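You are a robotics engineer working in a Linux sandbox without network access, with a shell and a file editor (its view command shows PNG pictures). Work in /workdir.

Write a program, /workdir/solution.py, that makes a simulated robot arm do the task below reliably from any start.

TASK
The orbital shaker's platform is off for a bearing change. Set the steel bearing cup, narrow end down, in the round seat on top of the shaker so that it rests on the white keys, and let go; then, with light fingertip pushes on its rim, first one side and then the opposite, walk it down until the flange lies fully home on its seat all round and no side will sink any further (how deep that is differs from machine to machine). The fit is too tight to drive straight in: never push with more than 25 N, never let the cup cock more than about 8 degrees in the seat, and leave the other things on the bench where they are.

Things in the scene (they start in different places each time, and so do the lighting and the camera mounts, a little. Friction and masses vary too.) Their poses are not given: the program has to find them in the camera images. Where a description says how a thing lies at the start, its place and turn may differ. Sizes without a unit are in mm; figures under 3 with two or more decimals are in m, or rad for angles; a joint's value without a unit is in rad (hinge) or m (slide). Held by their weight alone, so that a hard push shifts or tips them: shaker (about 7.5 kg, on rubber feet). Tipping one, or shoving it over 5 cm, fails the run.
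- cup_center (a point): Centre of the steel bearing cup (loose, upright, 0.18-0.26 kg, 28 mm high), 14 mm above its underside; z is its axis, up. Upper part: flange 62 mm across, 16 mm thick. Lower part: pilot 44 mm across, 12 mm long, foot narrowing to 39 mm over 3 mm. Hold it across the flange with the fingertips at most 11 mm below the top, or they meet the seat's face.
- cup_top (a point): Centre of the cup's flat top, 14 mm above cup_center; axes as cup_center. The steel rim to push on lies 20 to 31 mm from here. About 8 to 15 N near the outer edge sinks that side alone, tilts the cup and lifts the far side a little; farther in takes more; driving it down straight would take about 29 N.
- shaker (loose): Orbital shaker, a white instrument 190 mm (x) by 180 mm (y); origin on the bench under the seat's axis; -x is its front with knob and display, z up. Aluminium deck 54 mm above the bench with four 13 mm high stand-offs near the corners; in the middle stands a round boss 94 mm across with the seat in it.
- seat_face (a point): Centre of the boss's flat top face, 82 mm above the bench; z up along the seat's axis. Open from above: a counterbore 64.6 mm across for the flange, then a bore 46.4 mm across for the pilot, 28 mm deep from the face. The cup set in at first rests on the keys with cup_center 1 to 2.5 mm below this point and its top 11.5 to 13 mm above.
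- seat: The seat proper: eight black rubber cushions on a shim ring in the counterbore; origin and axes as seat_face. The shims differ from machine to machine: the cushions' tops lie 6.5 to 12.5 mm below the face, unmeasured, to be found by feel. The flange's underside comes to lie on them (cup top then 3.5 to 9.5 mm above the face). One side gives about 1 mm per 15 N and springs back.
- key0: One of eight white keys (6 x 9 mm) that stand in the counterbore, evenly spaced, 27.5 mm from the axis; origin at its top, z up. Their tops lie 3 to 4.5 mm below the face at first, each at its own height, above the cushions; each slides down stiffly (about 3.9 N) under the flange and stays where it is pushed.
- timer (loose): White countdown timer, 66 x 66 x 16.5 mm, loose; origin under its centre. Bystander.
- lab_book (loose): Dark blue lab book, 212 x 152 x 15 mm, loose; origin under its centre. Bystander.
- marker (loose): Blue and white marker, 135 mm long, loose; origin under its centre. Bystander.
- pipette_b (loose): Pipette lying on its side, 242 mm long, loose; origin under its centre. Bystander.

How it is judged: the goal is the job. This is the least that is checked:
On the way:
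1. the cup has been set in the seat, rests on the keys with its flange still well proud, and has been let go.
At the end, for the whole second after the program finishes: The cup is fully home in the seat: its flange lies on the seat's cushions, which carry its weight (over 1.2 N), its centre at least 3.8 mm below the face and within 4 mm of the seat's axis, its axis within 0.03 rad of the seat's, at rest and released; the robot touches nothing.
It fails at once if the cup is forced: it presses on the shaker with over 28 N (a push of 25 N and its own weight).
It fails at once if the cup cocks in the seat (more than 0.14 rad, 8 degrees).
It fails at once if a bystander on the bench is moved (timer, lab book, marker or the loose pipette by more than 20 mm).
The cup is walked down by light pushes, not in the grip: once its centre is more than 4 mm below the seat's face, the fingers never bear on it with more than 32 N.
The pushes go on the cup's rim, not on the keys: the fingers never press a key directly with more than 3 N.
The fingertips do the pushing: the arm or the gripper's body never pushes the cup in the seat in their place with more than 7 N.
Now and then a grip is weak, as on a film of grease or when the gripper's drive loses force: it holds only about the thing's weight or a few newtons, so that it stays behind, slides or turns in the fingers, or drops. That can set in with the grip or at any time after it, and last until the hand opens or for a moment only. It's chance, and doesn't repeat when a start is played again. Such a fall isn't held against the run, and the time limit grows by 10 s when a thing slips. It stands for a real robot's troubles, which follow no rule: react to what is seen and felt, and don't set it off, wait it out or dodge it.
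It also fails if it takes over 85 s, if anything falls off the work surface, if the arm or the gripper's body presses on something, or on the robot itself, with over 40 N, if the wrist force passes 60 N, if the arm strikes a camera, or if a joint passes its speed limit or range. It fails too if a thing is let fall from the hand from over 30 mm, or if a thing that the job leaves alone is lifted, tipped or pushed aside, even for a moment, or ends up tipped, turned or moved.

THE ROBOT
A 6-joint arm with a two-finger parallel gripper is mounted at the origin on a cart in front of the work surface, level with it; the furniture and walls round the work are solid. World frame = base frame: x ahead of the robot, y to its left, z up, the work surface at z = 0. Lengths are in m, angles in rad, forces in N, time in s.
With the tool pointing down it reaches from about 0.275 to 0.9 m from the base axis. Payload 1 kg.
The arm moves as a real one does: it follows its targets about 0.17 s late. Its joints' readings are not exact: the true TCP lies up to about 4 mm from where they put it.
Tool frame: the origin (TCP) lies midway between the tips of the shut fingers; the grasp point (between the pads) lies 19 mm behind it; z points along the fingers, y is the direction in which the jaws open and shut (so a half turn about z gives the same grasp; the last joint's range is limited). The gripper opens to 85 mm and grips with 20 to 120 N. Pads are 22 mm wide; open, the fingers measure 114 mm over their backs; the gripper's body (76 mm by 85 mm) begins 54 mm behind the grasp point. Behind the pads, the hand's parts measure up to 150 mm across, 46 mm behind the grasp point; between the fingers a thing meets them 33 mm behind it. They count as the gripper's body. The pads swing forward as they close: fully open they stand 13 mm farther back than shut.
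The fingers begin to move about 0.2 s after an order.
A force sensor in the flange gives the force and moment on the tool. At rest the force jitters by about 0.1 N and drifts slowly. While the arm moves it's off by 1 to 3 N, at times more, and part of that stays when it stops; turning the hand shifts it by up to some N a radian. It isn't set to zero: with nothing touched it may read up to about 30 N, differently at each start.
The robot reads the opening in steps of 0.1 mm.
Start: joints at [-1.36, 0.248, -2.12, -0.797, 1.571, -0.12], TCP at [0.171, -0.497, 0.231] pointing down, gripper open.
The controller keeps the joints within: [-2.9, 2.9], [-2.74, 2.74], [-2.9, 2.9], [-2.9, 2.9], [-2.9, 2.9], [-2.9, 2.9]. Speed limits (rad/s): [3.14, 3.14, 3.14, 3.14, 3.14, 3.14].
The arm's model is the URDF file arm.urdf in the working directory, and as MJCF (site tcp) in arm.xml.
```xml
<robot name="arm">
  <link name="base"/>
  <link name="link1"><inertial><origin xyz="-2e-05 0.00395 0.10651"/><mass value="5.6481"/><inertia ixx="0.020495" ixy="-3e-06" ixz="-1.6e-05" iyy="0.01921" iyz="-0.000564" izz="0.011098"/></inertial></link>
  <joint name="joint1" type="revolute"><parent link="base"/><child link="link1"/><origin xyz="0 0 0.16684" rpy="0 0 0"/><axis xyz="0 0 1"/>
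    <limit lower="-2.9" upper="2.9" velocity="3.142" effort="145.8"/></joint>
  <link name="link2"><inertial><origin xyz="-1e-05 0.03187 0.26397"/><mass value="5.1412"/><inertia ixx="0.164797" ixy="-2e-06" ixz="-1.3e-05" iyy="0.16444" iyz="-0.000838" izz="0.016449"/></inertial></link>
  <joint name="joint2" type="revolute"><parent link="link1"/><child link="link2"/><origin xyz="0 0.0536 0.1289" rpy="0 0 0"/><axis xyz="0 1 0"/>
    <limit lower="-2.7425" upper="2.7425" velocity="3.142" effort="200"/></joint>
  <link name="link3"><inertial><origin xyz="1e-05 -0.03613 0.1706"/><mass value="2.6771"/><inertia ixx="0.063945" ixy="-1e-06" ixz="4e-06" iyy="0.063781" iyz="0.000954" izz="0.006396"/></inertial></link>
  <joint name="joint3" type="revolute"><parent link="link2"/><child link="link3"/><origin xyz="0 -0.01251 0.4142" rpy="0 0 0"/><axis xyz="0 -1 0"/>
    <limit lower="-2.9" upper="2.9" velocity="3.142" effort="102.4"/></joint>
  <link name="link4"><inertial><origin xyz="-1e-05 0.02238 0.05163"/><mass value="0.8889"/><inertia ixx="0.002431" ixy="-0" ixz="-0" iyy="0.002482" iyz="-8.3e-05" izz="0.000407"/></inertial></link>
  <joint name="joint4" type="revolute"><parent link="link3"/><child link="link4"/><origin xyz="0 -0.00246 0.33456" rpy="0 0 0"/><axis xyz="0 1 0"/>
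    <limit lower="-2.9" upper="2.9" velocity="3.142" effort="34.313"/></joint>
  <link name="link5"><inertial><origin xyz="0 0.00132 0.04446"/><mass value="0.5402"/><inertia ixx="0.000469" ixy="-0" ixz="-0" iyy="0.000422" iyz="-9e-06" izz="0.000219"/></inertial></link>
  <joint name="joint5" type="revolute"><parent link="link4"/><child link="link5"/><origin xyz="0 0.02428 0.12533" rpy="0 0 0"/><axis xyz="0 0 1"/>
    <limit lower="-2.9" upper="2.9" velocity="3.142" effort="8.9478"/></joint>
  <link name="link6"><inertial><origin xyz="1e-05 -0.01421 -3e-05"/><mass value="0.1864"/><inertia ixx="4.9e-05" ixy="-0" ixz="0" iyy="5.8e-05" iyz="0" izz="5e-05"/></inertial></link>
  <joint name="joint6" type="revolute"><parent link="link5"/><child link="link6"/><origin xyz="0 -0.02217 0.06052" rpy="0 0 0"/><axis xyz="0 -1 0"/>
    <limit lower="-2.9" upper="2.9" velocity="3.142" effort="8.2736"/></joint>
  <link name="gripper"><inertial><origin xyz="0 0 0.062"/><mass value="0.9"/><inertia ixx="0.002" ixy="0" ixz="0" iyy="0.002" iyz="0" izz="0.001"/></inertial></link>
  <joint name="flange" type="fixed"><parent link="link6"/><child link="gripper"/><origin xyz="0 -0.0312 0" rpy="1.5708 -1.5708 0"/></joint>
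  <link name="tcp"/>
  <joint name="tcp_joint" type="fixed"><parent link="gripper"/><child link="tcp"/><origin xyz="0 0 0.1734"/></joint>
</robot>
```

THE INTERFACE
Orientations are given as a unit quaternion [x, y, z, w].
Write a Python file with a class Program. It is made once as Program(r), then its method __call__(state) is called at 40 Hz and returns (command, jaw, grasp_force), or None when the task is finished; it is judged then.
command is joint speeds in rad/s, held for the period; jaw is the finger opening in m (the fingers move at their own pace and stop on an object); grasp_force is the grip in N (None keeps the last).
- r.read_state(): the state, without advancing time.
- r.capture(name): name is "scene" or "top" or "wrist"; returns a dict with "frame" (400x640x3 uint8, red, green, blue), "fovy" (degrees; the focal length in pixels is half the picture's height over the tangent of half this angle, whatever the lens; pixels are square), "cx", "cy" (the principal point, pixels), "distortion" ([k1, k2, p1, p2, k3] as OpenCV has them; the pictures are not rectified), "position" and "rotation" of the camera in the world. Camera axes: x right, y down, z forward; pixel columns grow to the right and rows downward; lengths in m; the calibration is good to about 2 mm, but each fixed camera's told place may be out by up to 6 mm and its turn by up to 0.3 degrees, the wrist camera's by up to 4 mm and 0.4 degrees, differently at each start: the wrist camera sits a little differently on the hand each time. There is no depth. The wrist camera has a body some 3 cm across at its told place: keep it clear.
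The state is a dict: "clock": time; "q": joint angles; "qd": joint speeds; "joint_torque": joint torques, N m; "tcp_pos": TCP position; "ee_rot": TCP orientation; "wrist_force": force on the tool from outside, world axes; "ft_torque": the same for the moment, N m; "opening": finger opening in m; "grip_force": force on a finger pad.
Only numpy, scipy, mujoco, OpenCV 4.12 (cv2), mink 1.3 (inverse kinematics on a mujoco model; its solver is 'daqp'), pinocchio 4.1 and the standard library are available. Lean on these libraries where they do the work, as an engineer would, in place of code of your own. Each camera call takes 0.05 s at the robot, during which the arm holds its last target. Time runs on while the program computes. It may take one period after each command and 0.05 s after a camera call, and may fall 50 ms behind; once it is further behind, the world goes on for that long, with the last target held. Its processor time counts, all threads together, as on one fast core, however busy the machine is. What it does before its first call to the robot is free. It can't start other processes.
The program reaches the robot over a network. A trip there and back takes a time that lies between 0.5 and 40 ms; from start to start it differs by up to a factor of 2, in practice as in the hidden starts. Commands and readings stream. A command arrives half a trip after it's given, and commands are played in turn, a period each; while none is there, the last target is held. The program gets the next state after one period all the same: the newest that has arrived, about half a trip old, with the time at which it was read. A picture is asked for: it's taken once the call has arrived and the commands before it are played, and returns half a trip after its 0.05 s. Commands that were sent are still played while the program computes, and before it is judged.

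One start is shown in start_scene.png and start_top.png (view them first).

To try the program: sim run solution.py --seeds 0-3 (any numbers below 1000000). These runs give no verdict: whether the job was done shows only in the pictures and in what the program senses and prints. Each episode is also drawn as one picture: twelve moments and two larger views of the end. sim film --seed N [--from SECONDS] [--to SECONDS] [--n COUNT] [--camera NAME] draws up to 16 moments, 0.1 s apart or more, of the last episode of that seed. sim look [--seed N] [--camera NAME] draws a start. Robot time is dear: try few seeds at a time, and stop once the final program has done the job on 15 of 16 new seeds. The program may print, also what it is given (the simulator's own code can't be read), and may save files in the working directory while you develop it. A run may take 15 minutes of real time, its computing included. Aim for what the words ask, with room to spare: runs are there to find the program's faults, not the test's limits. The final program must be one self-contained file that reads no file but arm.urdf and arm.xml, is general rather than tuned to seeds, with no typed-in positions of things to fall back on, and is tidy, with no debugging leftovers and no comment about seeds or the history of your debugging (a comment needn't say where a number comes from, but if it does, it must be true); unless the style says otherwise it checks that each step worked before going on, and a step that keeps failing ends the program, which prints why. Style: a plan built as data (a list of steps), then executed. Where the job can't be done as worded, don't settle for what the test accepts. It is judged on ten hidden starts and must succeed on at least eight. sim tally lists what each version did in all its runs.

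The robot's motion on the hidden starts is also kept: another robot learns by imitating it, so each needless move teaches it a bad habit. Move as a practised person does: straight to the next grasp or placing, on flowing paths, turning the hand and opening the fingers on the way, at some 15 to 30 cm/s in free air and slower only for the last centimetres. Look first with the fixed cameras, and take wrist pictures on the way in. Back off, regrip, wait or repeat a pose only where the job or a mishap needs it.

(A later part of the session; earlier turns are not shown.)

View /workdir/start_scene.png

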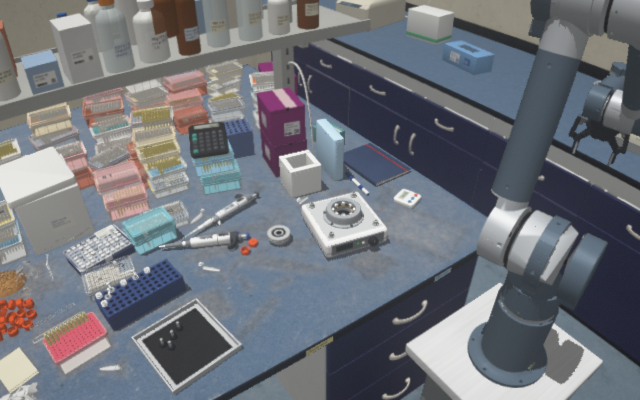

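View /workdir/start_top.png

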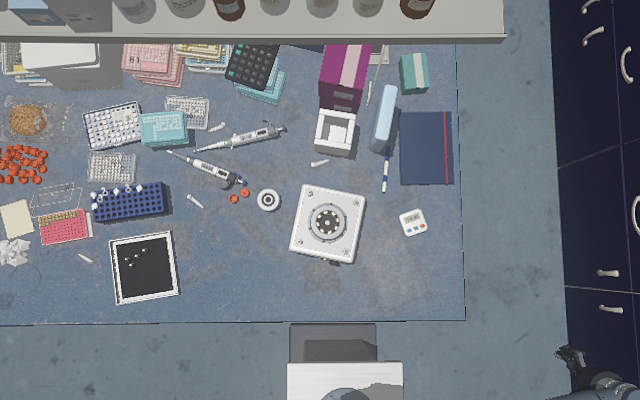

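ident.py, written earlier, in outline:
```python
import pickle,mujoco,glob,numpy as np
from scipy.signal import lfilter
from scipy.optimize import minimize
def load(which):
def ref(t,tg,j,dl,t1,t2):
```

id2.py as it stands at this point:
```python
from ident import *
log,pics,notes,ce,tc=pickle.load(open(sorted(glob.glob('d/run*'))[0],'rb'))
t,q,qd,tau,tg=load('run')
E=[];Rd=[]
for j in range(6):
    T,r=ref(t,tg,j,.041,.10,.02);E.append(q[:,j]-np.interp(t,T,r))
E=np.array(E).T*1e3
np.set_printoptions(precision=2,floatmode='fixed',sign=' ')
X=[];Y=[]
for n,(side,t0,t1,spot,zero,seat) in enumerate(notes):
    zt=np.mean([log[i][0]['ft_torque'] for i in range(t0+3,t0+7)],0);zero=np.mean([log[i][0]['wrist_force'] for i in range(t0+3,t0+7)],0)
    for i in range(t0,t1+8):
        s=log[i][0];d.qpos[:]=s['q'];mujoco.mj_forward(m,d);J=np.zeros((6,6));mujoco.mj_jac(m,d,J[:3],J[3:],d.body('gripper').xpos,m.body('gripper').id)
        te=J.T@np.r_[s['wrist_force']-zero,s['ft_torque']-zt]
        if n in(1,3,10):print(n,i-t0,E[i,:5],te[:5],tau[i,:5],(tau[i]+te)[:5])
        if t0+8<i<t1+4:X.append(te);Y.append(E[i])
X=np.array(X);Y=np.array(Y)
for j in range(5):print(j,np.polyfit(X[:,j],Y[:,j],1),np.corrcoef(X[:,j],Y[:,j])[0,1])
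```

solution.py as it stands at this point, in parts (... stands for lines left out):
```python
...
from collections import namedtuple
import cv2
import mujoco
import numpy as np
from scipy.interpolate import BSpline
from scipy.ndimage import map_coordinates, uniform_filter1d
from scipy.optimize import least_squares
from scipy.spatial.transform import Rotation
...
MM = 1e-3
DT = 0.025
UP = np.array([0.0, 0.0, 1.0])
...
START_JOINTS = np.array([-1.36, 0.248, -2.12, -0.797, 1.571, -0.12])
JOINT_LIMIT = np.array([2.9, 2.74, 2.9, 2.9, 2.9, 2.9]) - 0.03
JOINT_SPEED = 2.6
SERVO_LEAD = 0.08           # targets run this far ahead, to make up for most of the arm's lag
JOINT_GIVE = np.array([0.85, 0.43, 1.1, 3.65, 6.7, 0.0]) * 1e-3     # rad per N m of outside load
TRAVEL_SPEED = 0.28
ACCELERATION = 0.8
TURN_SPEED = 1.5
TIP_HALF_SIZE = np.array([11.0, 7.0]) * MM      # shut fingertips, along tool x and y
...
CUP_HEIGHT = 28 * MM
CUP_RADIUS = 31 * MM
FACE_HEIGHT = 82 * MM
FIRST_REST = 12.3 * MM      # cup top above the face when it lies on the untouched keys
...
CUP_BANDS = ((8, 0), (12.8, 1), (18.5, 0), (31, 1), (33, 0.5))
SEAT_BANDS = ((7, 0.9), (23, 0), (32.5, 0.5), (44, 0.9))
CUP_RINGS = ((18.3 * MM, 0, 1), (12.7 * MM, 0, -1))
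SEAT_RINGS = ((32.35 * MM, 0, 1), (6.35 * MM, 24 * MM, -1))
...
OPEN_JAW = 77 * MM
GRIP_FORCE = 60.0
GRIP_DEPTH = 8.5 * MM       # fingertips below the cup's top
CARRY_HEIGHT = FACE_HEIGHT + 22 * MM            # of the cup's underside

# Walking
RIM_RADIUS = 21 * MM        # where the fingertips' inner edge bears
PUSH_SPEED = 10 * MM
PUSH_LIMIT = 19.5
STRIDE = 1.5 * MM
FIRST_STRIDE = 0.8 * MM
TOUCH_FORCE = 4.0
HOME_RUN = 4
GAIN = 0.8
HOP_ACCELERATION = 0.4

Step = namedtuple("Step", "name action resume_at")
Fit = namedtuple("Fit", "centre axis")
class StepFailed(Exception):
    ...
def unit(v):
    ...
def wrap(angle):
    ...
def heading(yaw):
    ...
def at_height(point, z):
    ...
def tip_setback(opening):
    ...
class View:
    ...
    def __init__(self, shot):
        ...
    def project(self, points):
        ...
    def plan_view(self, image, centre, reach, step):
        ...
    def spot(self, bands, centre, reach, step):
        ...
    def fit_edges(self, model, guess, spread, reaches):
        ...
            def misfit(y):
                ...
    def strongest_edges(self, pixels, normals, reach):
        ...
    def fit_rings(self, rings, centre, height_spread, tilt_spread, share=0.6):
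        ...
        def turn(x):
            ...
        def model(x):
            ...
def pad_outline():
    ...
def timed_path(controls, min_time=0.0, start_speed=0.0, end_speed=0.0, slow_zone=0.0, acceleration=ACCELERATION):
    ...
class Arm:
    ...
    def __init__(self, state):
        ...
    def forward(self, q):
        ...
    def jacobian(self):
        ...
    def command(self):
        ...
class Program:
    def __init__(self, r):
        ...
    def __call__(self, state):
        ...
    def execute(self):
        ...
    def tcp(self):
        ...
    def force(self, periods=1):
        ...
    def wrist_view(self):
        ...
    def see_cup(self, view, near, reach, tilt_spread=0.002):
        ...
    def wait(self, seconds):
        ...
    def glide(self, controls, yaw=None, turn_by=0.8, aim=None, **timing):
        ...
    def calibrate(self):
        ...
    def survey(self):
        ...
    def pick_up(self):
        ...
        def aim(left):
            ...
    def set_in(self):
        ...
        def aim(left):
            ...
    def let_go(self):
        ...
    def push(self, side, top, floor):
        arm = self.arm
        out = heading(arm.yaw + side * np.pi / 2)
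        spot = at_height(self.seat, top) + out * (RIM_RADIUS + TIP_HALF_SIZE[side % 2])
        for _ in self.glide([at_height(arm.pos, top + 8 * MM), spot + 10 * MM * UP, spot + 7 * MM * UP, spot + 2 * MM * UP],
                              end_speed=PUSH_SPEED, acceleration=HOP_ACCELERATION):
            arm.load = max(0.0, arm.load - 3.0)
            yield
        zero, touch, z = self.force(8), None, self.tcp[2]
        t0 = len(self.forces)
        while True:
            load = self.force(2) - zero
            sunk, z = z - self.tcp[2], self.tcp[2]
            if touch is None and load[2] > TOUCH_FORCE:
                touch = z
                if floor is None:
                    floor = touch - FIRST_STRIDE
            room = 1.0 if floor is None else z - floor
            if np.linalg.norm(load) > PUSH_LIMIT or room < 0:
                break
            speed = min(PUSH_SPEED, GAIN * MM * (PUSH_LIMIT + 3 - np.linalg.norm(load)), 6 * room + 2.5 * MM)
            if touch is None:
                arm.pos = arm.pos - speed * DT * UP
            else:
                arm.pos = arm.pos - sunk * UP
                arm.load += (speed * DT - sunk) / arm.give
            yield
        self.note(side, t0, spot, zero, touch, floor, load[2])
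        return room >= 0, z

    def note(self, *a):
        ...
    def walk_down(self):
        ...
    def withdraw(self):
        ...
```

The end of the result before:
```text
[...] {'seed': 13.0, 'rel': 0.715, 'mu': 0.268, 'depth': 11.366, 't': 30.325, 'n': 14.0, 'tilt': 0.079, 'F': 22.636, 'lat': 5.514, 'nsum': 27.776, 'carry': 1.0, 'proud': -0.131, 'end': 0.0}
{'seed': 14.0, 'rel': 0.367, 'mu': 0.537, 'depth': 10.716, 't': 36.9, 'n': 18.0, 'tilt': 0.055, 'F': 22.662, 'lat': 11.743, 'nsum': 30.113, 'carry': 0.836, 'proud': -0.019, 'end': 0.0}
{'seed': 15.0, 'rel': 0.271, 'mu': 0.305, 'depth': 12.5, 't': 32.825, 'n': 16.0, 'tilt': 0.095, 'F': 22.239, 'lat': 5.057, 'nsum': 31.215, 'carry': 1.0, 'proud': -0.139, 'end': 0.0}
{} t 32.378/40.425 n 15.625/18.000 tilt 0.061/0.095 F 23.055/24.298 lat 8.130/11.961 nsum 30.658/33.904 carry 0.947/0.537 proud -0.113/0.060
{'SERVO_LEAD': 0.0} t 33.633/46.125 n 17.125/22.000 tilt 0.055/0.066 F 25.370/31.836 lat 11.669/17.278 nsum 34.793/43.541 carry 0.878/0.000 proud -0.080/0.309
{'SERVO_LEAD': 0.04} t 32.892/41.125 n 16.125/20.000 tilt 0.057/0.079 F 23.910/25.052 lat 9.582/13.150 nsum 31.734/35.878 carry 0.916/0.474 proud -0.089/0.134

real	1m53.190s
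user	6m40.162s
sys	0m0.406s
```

```bash
cd /workdir; sed -i 's/arm.load - 3.0)/arm.load - 1.5)/; s/TOUCH_FORCE = 4.0/TOUCH_FORCE = 3.0/' solution.py; cat solution.py devtail.py > dev.py; sim run dev.py --seeds 2-3
cat > pl.py <<'E'
import pickle,glob,sys
from solution import *
out=[]
for n in map(int,sys.argv[1:]):
    log,pics,notes,ce,tc=pickle.load(open(sorted(glob.glob('d/run*'))[n],'rb'))
    im=np.full((480,1700,3),255,np.uint8);X=lambda z:int((15.5-z)*130);Y=lambda f:int(440-f*16)
    for z in range(3,16):cv2.line(im,(X(z),0),(X(z),480),(225,)*3);cv2.putText(im,str(z),(X(z),470),0,.5,0)
    for f in range(0,30,5):cv2.line(im,(0,Y(f)),(1700,Y(f)),(225,)*3);cv2.putText(im,str(f),(0,Y(f)),0,.5,0)
    for side,t0,t1,spot,zero,seat in notes:
        col=[(0,0,255),(0,160,0),(255,0,0),(0,0,0)][side];R=range(t0,min(t1+12,len(log)));F=[log[i][0]['wrist_force']-zero for i in R];Z=[(log[i][0]['tcp_pos'][2]-seat[2])/MM for i in R]
        cv2.polylines(im,[np.array([(X(z),Y(f[2])) for z,f in zip(Z,F)])],False,col,1,16)
        for z,f in zip(Z[:-10],F):cv2.circle(im,(X(z),Y(np.hypot(*f[:2]))),1,col,-1)
    out.append(im)
cv2.imwrite('m.png',np.vstack(out))
E
python pl.py -2 -1
```

View /workdir/m.png

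```text
seed 2: ran (30.97 s)
  peaks (forces smoothed over 0.04 s; joint_speed as a share of its limit): {'wrist_N': 19.99, 'joint_speed': 0.31}
  printed:
    cal [ 2.9359  0.0054 -1.1417] 0.8571428571428571 [  77.1121  -10.6972 -140.4517]
    survey [ 0.4534 -0.1531  0.028 ] 0.8716983199119568 [0.5284 0.2094 0.082 ] 0.7614519000053406
    cup Fit(centre=array([ 0.4503, -0.1582,  0.0277]), axis=array([-0.0001, -0.    ,  1.    ]))
    cup Fit(centre=array([ 0.4501, -0.1578,  0.028 ]), axis=array([-0.    ,  0.0001,  1.    ]))
    grip 0.059496 [ 0.     -0.0002  0.0009]
    carry (array([0.    , 0.0006, 0.0138]), array([-0.0035, -0.0008,  1.    ])) 0.7144616842269897 Fit(centre=array([0.5269, 0.2055, 0.082 ]), axis=array([-0.0006,  0.0001,  1.    ]))
    carry (array([0.0001, 0.0006, 0.0137]), array([-0.0024,  0.0005,  1.    ])) 0.7757965922355652 Fit(centre=array([0.5269, 0.2054, 0.0821]), axis=array([-0.0003,  0.0006,  1.    ]))
    set [ 0.2518  0.3124 13.3474] [-3.392  -0.7939  5.8326]
    released [ 0.4138  0.3487 13.2524] [-0.0088 -0.0012  1.    ]
    10.1 side 0 touch 14.05 end 13.25 load 9.6 F [-3.7 -0.3] off [1.4 1.1] None
    11.9 side 2 touch 13.97 end 13.23 load 12.9 F [-5.6 -1.8] off [ 0.7 -0.6] (array([ 0.5, -0.4, 13.1]), array([-0.009, -0.02 ]))
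    13.9 side 1 touch 13.65 end 11.73 load 15.6 F [-6.  -0.7] off [-0.1  0.8] (array([-0.1,  0.3, 11.6]), array([-0.052,  0.026]))
    16.0 side 3 touch 13.62 end 11.71 load 10.8 F [-2.1 -1.1] off [ 1.5 -0.1] (array([ 1.6,  0.3, 11.9]), array([ 0.037, -0.005]))
    17.8 side 0 touch 11.70 end 10.18 load 10.7 F [-3.5  0.3] off [0.6 1. ] None
    19.7 side 2 touch 12.76 end 10.14 load 13.6 F [-6.6 -4.1] off [ 0.7 -1.4] (array([ 0.8, -0.4, 10.2]), array([ 0.   , -0.031]))
    21.7 side 1 touch 11.27 end 8.90 load 17.3 F [-9.4 -2.2] off [-0.2  0.5] (array([0.1, 0.6, 9.1]), array([-0.044,  0.015]))
    24.5 side 3 touch 10.48 end 8.79 load 18.8 F [-5.3 -1.8] off [ 1.2 -0.1] (array([1.7, 0.3, 9.1]), array([ 0.035, -0.006]))
    26.8 side 0 touch 9.91 end 7.72 load 18.6 F [-5.8 -1.1] off [0.2 1. ] None
    28.8 side 2 touch 9.78 end 7.92 load 17.5 F [-7.9 -4.4] off [ 0.8 -1.1] (array([ 0.7, -0.2,  7.7]), array([-0.004, -0.017]))
seed 3: ran (35.88 s, 0.06 s of it while the program computed)
  peaks (forces smoothed over 0.04 s; joint_speed as a share of its limit): {'wrist_N': 20.69, 'joint_speed': 0.33}
  printed:
    cal [-0.3933  0.3652  0.683 ] 0.8809523809523809 [  77.1193  -10.684  -140.4477]
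    survey [0.3686 0.339  0.028 ] 0.8524034023284912 [0.4386 0.0565 0.082 ] 0.7378478050231934
    cup Fit(centre=array([0.371 , 0.3438, 0.0293]), axis=array([-0.0001, -0.0004,  1.    ]))
    cup Fit(centre=array([0.3711, 0.3442, 0.0296]), axis=array([-0.0001, -0.0001,  1.    ]))
    grip 0.059274 [0.0001 0.0002 0.0011]
    carry (array([ 0.0001, -0.0001,  0.0122]), array([ 0.0018, -0.0027,  1.    ])) 0.6154953241348267 Fit(centre=array([0.4393, 0.0613, 0.0836]), axis=array([-0.0001,  0.0001,  1.    ]))
    carry (array([ 0.0002, -0.0001,  0.0122]), array([ 0.0011, -0.0027,  1.    ])) 0.5449479222297668 Fit(centre=array([0.4393, 0.0607, 0.0846]), axis=array([-0.0001, -0.0004,  1.    ]))
    set [ 0.2692 -0.086  10.9225] [-3.2356 -0.0702  6.4038]
    released [ 0.0735  0.0724 10.532 ] [-0.0035  0.0122  0.9999]
    10.2 side 0 touch 11.43 end 10.56 load 8.1 F [-4.1 -0.6] off [ 1.5 -1. ] None
    11.7 side 2 touch 10.83 end 10.56 load 8.9 F [-5.4  0.5] off [0.3 0.6] (array([ 0.2,  0.5, 10.7]), array([-0.01 ,  0.021]))
    13.6 side 1 touch 10.52 end 9.04 load 10.6 F [-1.   1.1] off [2.1 0.1] (array([ 1.7,  0.1, 10.3]), array([0.079, 0.015]))
    15.5 side 3 touch 10.93 end 9.05 load 16.4 F [-7.5 -0.5] off [-0.2 -0.2] (array([-0.5, -0.4,  9.5]), array([-0.035, -0.004]))
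    17.1 side 0 touch 8.98 end 7.50 load 9.8 F [-5.2 -0.9] off [ 1.3 -1. ] None
    18.9 side 2 touch 9.32 end 7.43 load 13.1 F [-5.   2.8] off [0.2 1.2] (array([0.5, 0.7, 7.9]), array([-0.001,  0.034]))
    20.9 side 1 touch 7.56 end 5.99 load 10.1 F [-3.1 -0.1] off [ 1.9 -0.3] (array([1.7, 0.4, 6.5]), array([0.1  , 0.001]))
    22.6 side 3 touch 8.50 end 5.99 load 16.4 F [-10.3  -0. ] off [-0.2 -0.2] (array([ 0. , -0.3,  6.1]), array([-0.027, -0.006]))
    24.4 side 0 touch 6.44 end 4.48 load 14.8 F [-7.8 -0.4] off [ 1.3 -0.9] None
    26.4 side 2 touch 6.55 end 4.47 load 17.4 F [-8.   2.1] off [0.3 1.1] (array([0.8, 0.7, 5.1]), array([-0.009,  0.034]))
    28.2 side 1 touch 5.00 end 4.27 load 18.2 F [-7.3 -0.6] off [ 1.2 -0.2] (array([1.4, 0.4, 3.8]), array([0.054, 0.003]))
    29.8 side 3 touch 5.46 end 4.51 load 18.4 F [-7.7 -0.1] off [ 0.4 -0.2] (array([ 0.5, -0.3,  4.3]), array([-0.012,  0.   ]))
    31.7 side 0 touch 4.75 end 4.08 load 17.8 F [-8.6 -0.5] off [ 0.9 -0.8] None
    33.7 side 2 touch 4.77 end 4.22 load 18.6 F [-6.2  1.5] off [0.3 0.3] (array([0.9, 0.5, 4.5]), array([-0.006,  0.018]))
seed 2 drawn, picture: /workdir/pics/film_6_2.png
seed 3 drawn, picture: /workdir/pics/film_6_3.png
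2 run
```

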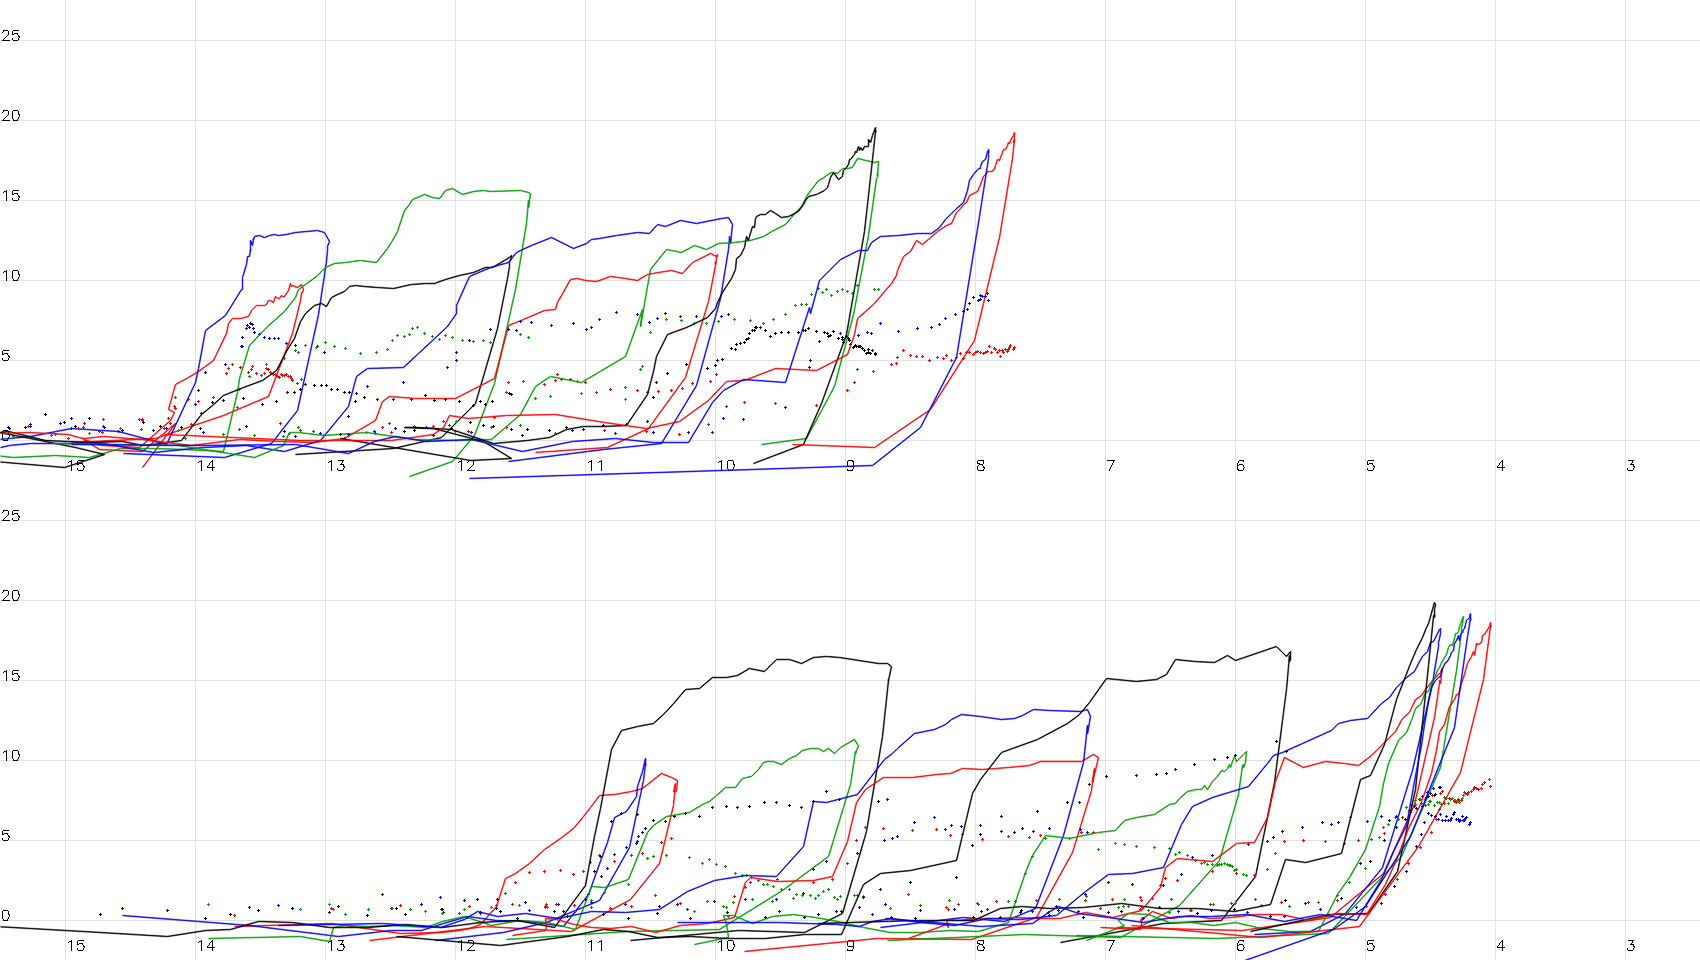

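```bash
cd /workdir; cat > id2.py <<'E'
from ident import *
import sys
np.set_printoptions(precision=2,floatmode='fixed',sign=' ')
for rn in (-2,-1):
  log,pics,notes,ce,tc=pickle.load(open(sorted(glob.glob('d/run*'))[rn],'rb'))
  S=[l[0] for l in log];t=np.array([s['clock'] for s in S]);q=np.array([s['q'] for s in S]);tg=np.array([l[3] for l in log])
  E=np.array([q[:,j]-np.interp(t,*ref(t,tg,j,.041,.10,.02)) for j in range(6)]).T*1e3
  X=[];Y=[]
  for n,(side,t0,t1,spot,zero,seat) in enumerate(notes):
    zt=np.mean([log[i][0]['ft_torque'] for i in range(t0-2,t0+6)],0)
    for i in range(t0,t1):
        s=log[i][0];d.qpos[:]=s['q'];mujoco.mj_forward(m,d);J=np.zeros((6,6));mujoco.mj_jac(m,d,J[:3],J[3:],d.body('gripper').xpos,m.body('gripper').id)
        te=J.T@np.r_[s['wrist_force']-zero,s['ft_torque']-zt]
        if rn==-1 and n in(7,12,13) and i%2:print(n,i-t0,(log[i][1]-spot)*1e3,(s['tcp_pos']-spot)*1e3,s['wrist_force']-zero,E[i,:5],te[:5],(s['joint_torque']-d.qfrc_bias+te)[:5])
        if i>t1-6:X.append(te);Y.append(E[i])
  X=np.array(X);Y=np.array(Y)
  for j in range(5):print(j,np.polyfit(X[:,j],Y[:,j],1),X[:,j].mean(),Y[:,j].mean(),np.corrcoef(X[:,j],Y[:,j])[0,1])
  print(J[:3])
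E
python id2.py
```

```text
0 [ 0.96 -0.16] 0.23944338779894037 0.07030931253226792 0.928029404303011
1 [ 0.55 -0.52] -6.7221031523431165 -4.215629550147184 0.9462454488604967
2 [ 1.74  0.38] 1.2389229491155933 2.5308151185608896 0.8746516359129554
3 [ 4.01  0.03] -1.1927319320818055 -4.752338385053063 0.9302569506637396
4 [ 5.89 -0.13] -0.05995440549419364 -0.48249159523973795 0.9955017944350673
[[-0.17 -0.03  0.36 -0.05 -0.01  0.00]
 [ 0.52 -0.01  0.08 -0.01  0.05  0.00]
 [ 0.00 -0.54  0.30 -0.19 -0.00 -0.00]]
7 1 [ 0.00  0.00  1.25] [ 0.27 -0.03  3.15] [ 0.34  0.44 -1.62] [-0.19 -2.51 -0.10  1.63  0.02] [ 0.17  0.65 -0.19  0.27  0.03] [-4.44  3.51 -3.11 -1.36 -0.46]
7 3 [ 0.00  0.00  0.75] [ 0.33 -0.07  2.36] [-0.20 -0.29 -0.58] [-0.18 -1.52  0.21  0.94 -0.09] [-0.10  0.24 -0.20  0.12 -0.02] [-4.65  5.83 -3.38 -1.54 -0.52]
7 5 [ 0.00  0.00  0.25] [ 0.58 -0.02  1.95] [ 0.33  0.22 -1.10] [-0.07 -1.34  0.57  0.32  0.01] [ 0.07  0.44 -0.10  0.19  0.03] [-4.48  7.54 -3.56 -1.35 -0.48]
7 7 [ 0.00  0.00 -0.25] [ 0.56 -0.07  1.40] [ 0.44  0.11 -1.15] [-0.11 -1.25  0.59  0.30 -0.09] [ 0.03  0.46 -0.07  0.19  0.01] [-4.51  7.74 -3.45 -1.39 -0.51]
7 9 [ 0.00  0.00 -0.75] [ 0.45 -0.03  0.82] [-0.12  0.13 -0.89] [-0.05 -1.14  0.50  0.36 -0.01] [ 0.04  0.38 -0.24  0.19  0.02] [-4.51  7.68 -3.54 -1.43 -0.51]
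7 11 [ 0.00  0.00 -1.25] [ 0.47 -0.04  0.36] [-1.33 -0.41  2.23] [-0.09 -1.11  0.35 -0.14 -0.01] [-0.09 -0.56 -0.37 -0.03 -0.02] [-4.67  6.87 -3.60 -1.48 -0.56]
7 13 [ 0.00  0.00 -1.73] [ 0.38 -0.05 -0.00] [-2.36  0.15  3.10] [ 0.05 -1.49 -0.08 -0.53 -0.30] [ 0.18 -0.74 -0.75  0.01 -0.01] [-4.43  8.22 -3.53 -1.29 -0.47]
7 15 [ 0.00  0.00 -2.21] [ 0.31 -0.08 -0.48] [-4.65  0.21  7.93] [-0.07 -1.48 -0.42 -1.04 -0.22] [ 0.34 -2.15 -1.17 -0.26  0.01] [-4.31  6.41 -3.73 -1.36 -0.45]
7 17 [ 0.00  0.00 -2.43] [ 0.27 -0.05 -0.70] [-6.48  0.06 10.48] [ 0.16 -2.19 -0.98 -1.58 -0.51] [ 0.38 -2.80 -1.71 -0.30 -0.05] [-4.28  7.60 -3.73 -1.18 -0.52]
7 19 [ 0.00  0.00 -2.94] [ 0.08 -0.14 -1.21] [-7.33  0.19 12.31] [-0.03 -2.09 -1.25 -2.01 -0.54] [ 0.48 -3.41 -1.80 -0.48 -0.04] [-4.17  6.29 -3.64 -1.30 -0.50]
7 21 [ 0.00  0.00 -3.11] [ 0.02 -0.17 -1.38] [-8.47 -0.13 13.61] [ 0.11 -2.64 -1.44 -2.60 -0.95] [ 0.39 -3.68 -2.21 -0.44 -0.10] [-4.26  8.29 -3.93 -1.25 -0.49]
7 23 [ 0.00  0.00 -3.47] [-0.05 -0.20 -1.74] [-9.05 -0.32 14.90] [ 0.03 -2.80 -1.76 -2.66 -0.93] [ 0.36 -4.12 -2.25 -0.58 -0.10] [-4.29  6.59 -3.74 -1.19 -0.47]
7 25 [ 0.00  0.00 -3.70] [-0.11 -0.17 -1.97] [-9.13 -0.24 15.35] [ 0.11 -2.88 -1.84 -2.95 -0.95] [ 0.40 -4.18 -2.32 -0.54 -0.10] [-4.25  7.74 -3.72 -1.29 -0.49]
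7 27 [ 0.00  0.00 -3.92] [-0.15 -0.14 -2.18] [-9.70 -0.39 16.13] [ 0.13 -3.17 -2.20 -2.78 -0.88] [ 0.38 -4.33 -2.54 -0.51 -0.09] [-4.26  7.40 -3.63 -1.13 -0.48]
7 29 [ 0.00  0.00 -4.17] [-0.16 -0.17 -2.44] [-10.15  -0.31  16.54] [ 0.09 -3.06 -2.25 -2.79 -0.92] [ 0.43 -4.44 -2.68 -0.52 -0.09] [-4.21  7.09 -3.77 -1.21 -0.48]
12 1 [ 0.00  0.00  1.25] [-1.34 -0.12  1.22] [-0.28  0.60 -0.61] [-0.56  0.41  0.00  5.08 -0.24] [ 0.27  0.26 -0.25  0.11  0.03] [-3.56  2.89  1.75 -1.59  0.00]
12 3 [ 0.00  0.00  0.75] [-0.78 -0.22  1.21] [-0.84  1.14 -0.05] [-0.52  0.22 -0.04  2.86 -0.40] [ 0.53  0.04 -0.35  0.04  0.04] [-3.00  6.91  1.45 -1.44  0.01]
12 5 [ 0.00  0.00  0.25] [-0.48 -0.13  0.98] [-0.49  1.15  0.11] [-0.33 -0.08  0.07  2.19 -0.20] [ 0.54 -0.03 -0.20  0.01  0.07] [-2.86  7.46  1.45 -1.56  0.06]
12 7 [ 0.00  0.00 -0.25] [-0.29 -0.27  0.68] [-0.88  0.34  0.10] [-0.49 -0.38  0.11  1.81 -0.42] [ 0.17 -0.03 -0.31  0.02  0.00] [-3.09  7.42  1.13 -1.58 -0.00]
12 9 [ 0.00  0.00 -0.75] [-0.10 -0.16  0.33] [-0.48  1.16  0.35] [-0.30 -0.53  0.25  1.46 -0.21] [ 0.53 -0.15 -0.13 -0.04  0.06] [-2.62  7.32  1.10 -1.63  0.06]
12 11 [ 0.00  0.00 -1.25] [ 0.04 -0.28 -0.08] [-0.69  0.84 -0.05] [-0.44 -0.57  0.36  1.20 -0.40] [ 0.39  0.05 -0.30  0.05  0.04] [-2.67  7.47  0.68 -1.54  0.05]
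12 13 [ 0.00  0.00 -1.75] [ 0.16 -0.21 -0.52] [-0.18  0.80  0.34] [-0.32 -0.56  0.48  0.99 -0.28] [ 0.36 -0.13 -0.03 -0.04  0.04] [-2.59  7.20  0.65 -1.64  0.05]
12 15 [ 0.00  0.00 -2.10] [ 0.32 -0.30 -0.76] [-2.38  0.84  3.91] [-0.39 -0.92  0.36  0.29 -0.46] [ 0.46 -1.18 -0.53 -0.12  0.03] [-2.39  7.09 -0.13 -1.53  0.06]
12 17 [ 0.00  0.00 -2.27] [ 0.54 -0.40 -0.94] [-4.53  0.23  7.25] [-0.31 -1.39  0.32 -0.38 -0.98] [ 0.26 -2.20 -0.98 -0.24 -0.10] [-2.48  6.76 -0.93 -1.36 -0.04]
12 19 [ 0.00  0.00 -2.40] [ 0.69 -0.51 -1.06] [-6.28  0.33 10.62] [-0.42 -1.76  0.44 -1.37 -1.20] [ 0.37 -3.27 -1.27 -0.40 -0.14] [-2.38  6.50 -1.72 -1.28 -0.07]
12 21 [ 0.00  0.00 -2.45] [ 0.75 -0.54 -1.12] [-7.29  0.31 12.21] [-0.32 -2.28  0.71 -2.19 -1.50] [ 0.39 -3.76 -1.48 -0.47 -0.18] [-2.35  7.33 -2.43 -1.19 -0.11]
12 23 [ 0.00  0.00 -2.53] [ 0.83 -0.64 -1.20] [-7.43  0.03 13.76] [-0.44 -2.60  1.17 -2.89 -1.68] [ 0.26 -4.39 -1.23 -0.70 -0.23] [-2.48  7.03 -2.64 -1.22 -0.17]
12 25 [ 0.00  0.00 -2.56] [ 0.85 -0.65 -1.23] [-7.54 -0.12 14.11] [-0.38 -2.95  1.47 -3.51 -1.84] [ 0.21 -4.49 -1.24 -0.71 -0.25] [-2.52  7.63 -3.00 -1.08 -0.18]
12 27 [ 0.00  0.00 -2.61] [ 0.89 -0.71 -1.28] [-7.98 -0.15 15.33] [-0.44 -3.19  1.78 -3.97 -1.96] [ 0.21 -4.99 -1.16 -0.89 -0.27] [-2.53  7.25 -3.24 -1.07 -0.20]
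12 29 [ 0.00  0.00 -2.63] [ 0.90 -0.72 -1.30] [-7.81 -0.33 16.01] [-0.41 -3.41  2.01 -4.51 -2.07] [ 0.11 -5.28 -0.96 -1.00 -0.30] [-2.63  7.34 -3.33 -1.00 -0.24]
12 31 [ 0.00  0.00 -2.66] [ 0.92 -0.76 -1.33] [-8.00 -0.41 16.47] [-0.45 -3.57  2.25 -4.96 -2.15] [ 0.09 -5.45 -0.95 -1.05 -0.31] [-2.65  7.30 -3.57 -0.87 -0.25]
12 33 [ 0.00  0.00 -2.69] [ 0.92 -0.77 -1.36] [-8.29 -0.17 16.54] [-0.44 -3.70  2.43 -5.39 -2.23] [ 0.20 -5.46 -1.07 -1.04 -0.30] [-2.54  7.50 -3.89 -0.72 -0.24]
12 35 [ 0.00  0.00 -2.72] [ 0.93 -0.79 -1.39] [-8.14 -0.45 17.23] [-0.46 -3.82  2.59 -5.73 -2.27] [ 0.07 -5.74 -0.88 -1.15 -0.33] [-2.67  7.36 -3.89 -0.70 -0.27]
12 37 [ 0.00  0.00 -2.75] [ 0.93 -0.81 -1.42] [-8.48 -0.37 17.77] [-0.45 -3.92  2.73 -6.02 -2.35] [ 0.11 -5.94 -0.92 -1.20 -0.33] [-2.63  7.30 -4.10 -0.67 -0.27]
13 0 [ 0.00  0.00  1.50] [-0.05 -0.06  3.18] [ 0.82  0.56  0.10] [ 0.55 -2.29  0.17  2.76 -0.32] [ 0.17 -0.08  0.36 -0.07  0.01] [ 3.94  1.97 -2.55 -1.64  0.16]
13 2 [ 0.00  0.00  1.00] [-0.32 -0.08  2.05] [-0.21  0.46 -0.22] [ 0.34 -0.80 -0.02  2.11 -0.35] [ 0.21  0.11 -0.12  0.06  0.03] [ 3.35  4.82 -3.13 -1.75  0.19]
13 4 [ 0.00  0.00  0.50] [ 0.05  0.02  1.85] [-0.21  0.53  0.81] [ 0.34 -0.94  0.18  1.06 -0.24] [ 0.26 -0.36  0.13 -0.15  0.04] [ 3.09  6.97 -3.16 -1.69  0.20]
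13 6 [ 0.00  0.00  0.00] [ 0.26 -0.05  1.46] [ 0.30  0.36  0.19] [ 0.15 -0.97  0.36  0.63 -0.38] [ 0.13 -0.10  0.17 -0.06 -0.00] [ 2.80  7.35 -3.45 -1.58  0.17]
13 8 [ 0.00  0.00 -0.50] [ 0.22  0.02  0.93] [ 0.36  0.42  0.20] [ 0.21 -0.94  0.35  0.70 -0.25] [ 0.16 -0.11  0.20 -0.06  0.03] [ 2.74  7.25 -3.16 -1.70  0.21]
13 10 [ 0.00  0.00 -1.00] [ 0.18 -0.04  0.39] [ 0.37  0.23  0.33] [ 0.10 -0.89  0.24  0.58 -0.37] [ 0.06 -0.17  0.23 -0.09  0.01] [ 2.55  7.21 -3.10 -1.67  0.19]
13 12 [ 0.00  0.00 -1.50] [ 0.12  0.00 -0.17] [-0.32  0.54  0.33] [ 0.15 -0.77  0.16  0.54 -0.27] [ 0.26 -0.15 -0.02 -0.07  0.04] [ 2.68  7.12 -3.32 -1.67  0.22]
13 14 [ 0.00  0.00 -2.00] [ 0.16  0.04 -0.64] [-0.58  0.83  2.53] [ 0.11 -0.73  0.09  0.15 -0.04] [ 0.41 -0.88  0.14 -0.23  0.09] [ 2.74  6.48 -3.14 -1.74  0.29]
13 16 [ 0.00  0.00 -2.19] [ 0.24  0.13 -0.83] [-2.86  1.07  5.88] [ 0.27 -1.28 -0.27 -0.65 -0.02] [ 0.70 -1.91 -0.34 -0.38  0.10] [ 2.93  7.13 -3.22 -1.61  0.29]
13 18 [ 0.00  0.00 -2.31] [ 0.34  0.17 -0.95] [-5.32  0.61 10.94] [ 0.26 -1.83 -0.64 -1.82  0.16] [ 0.74 -3.47 -0.76 -0.63  0.11] [ 2.88  6.03 -3.36 -1.37  0.28]
13 20 [ 0.00  0.00 -2.36] [ 0.37  0.19 -1.00] [-6.60  0.91 13.68] [ 0.35 -2.34 -0.70 -3.10  0.06] [ 0.96 -4.43 -0.85 -0.87  0.14] [ 3.10  6.57 -3.43 -1.36  0.31]
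13 22 [ 0.00  0.00 -2.42] [ 0.36  0.20 -1.05] [-6.39  0.90 14.96] [ 0.33 -2.77 -0.54 -4.09  0.16] [ 0.93 -4.99 -0.49 -1.12  0.14] [ 3.07  6.78 -3.27 -1.40  0.32]
13 24 [ 0.00  0.00 -2.46] [ 0.35  0.22 -1.09] [-6.51  1.09 15.22] [ 0.35 -3.09 -0.30 -4.77  0.22] [ 1.03 -5.12 -0.45 -1.19  0.16] [ 3.17  7.13 -3.47 -1.28  0.34]
13 26 [ 0.00  0.00 -2.49] [ 0.35  0.24 -1.13] [-6.16  0.85 16.08] [ 0.36 -3.35 -0.10 -5.27  0.27] [ 0.91 -5.52 -0.13 -1.38  0.14] [ 3.05  6.99 -3.30 -1.31  0.32]
13 28 [ 0.00  0.00 -2.52] [ 0.35  0.25 -1.15] [-6.16  0.99 16.25] [ 0.35 -3.55  0.07 -5.79  0.34] [ 0.97 -5.59 -0.09 -1.40  0.17] [ 3.10  7.15 -3.39 -1.15  0.35]
13 30 [ 0.00  0.00 -2.54] [ 0.35  0.27 -1.18] [-6.25  0.93 16.73] [ 0.37 -3.72  0.23 -6.30  0.38] [ 0.95 -5.83  0.01 -1.52  0.17] [ 3.09  7.12 -3.42 -1.09  0.35]
13 32 [ 0.00  0.00 -2.57] [ 0.35  0.28 -1.20] [-6.62  1.15 17.31] [ 0.37 -3.86  0.38 -6.79  0.44] [ 1.08 -6.08  0.01 -1.62  0.18] [ 3.23  7.03 -3.52 -1.03  0.35]
13 34 [ 0.00  0.00 -2.59] [ 0.34  0.30 -1.23] [-6.20  1.00 17.77] [ 0.38 -3.99  0.52 -7.26  0.48] [ 0.97 -6.29  0.26 -1.72  0.18] [ 3.11  6.99 -3.38 -0.97  0.36]
13 36 [ 0.00  0.00 -2.61] [ 0.34  0.31 -1.25] [-6.10  1.27 17.87] [ 0.38 -4.11  0.65 -7.69  0.53] [ 1.09 -6.34  0.33 -1.75  0.21] [ 3.23  7.11 -3.41 -0.86  0.38]
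13 38 [ 0.00  0.00 -2.63] [ 0.34  0.32 -1.27] [-6.05  1.40 18.16] [ 0.39 -4.21  0.76 -8.05  0.56] [ 1.13 -6.48  0.42 -1.81  0.21] [ 3.27  7.10 -3.40 -0.80  0.38]
13 40 [ 0.00  0.00 -2.65] [ 0.34  0.33 -1.28] [-6.06  1.77 18.45] [ 0.39 -4.30  0.87 -8.42  0.60] [ 1.29 -6.62  0.51 -1.88  0.25] [ 3.43  7.11 -3.39 -0.76  0.42]
0 [ 0.80 -0.48] 0.5102702537365741 -0.07580661012220147 0.8455779472994698
1 [ 0.63 -0.10] -4.683498201692292 -3.042256711578472 0.9708017919703473
2 [ 1.42  1.79] -0.43194957322941563 1.179393240692755 0.7582186506362586
3 [ 3.98 -0.09] -1.0691843619736694 -4.343194956894918 0.9548743096371516
4 [ 5.95 -0.29] 0.013575899762144824 -0.20654155357438292 0.9897109408856691
[[-0.09 -0.03  0.38 -0.05 -0.00  0.00]
 [ 0.43 -0.00  0.03 -0.00  0.05  0.00]
 [ 0.00 -0.44  0.22 -0.19  0.00  0.00]]
```

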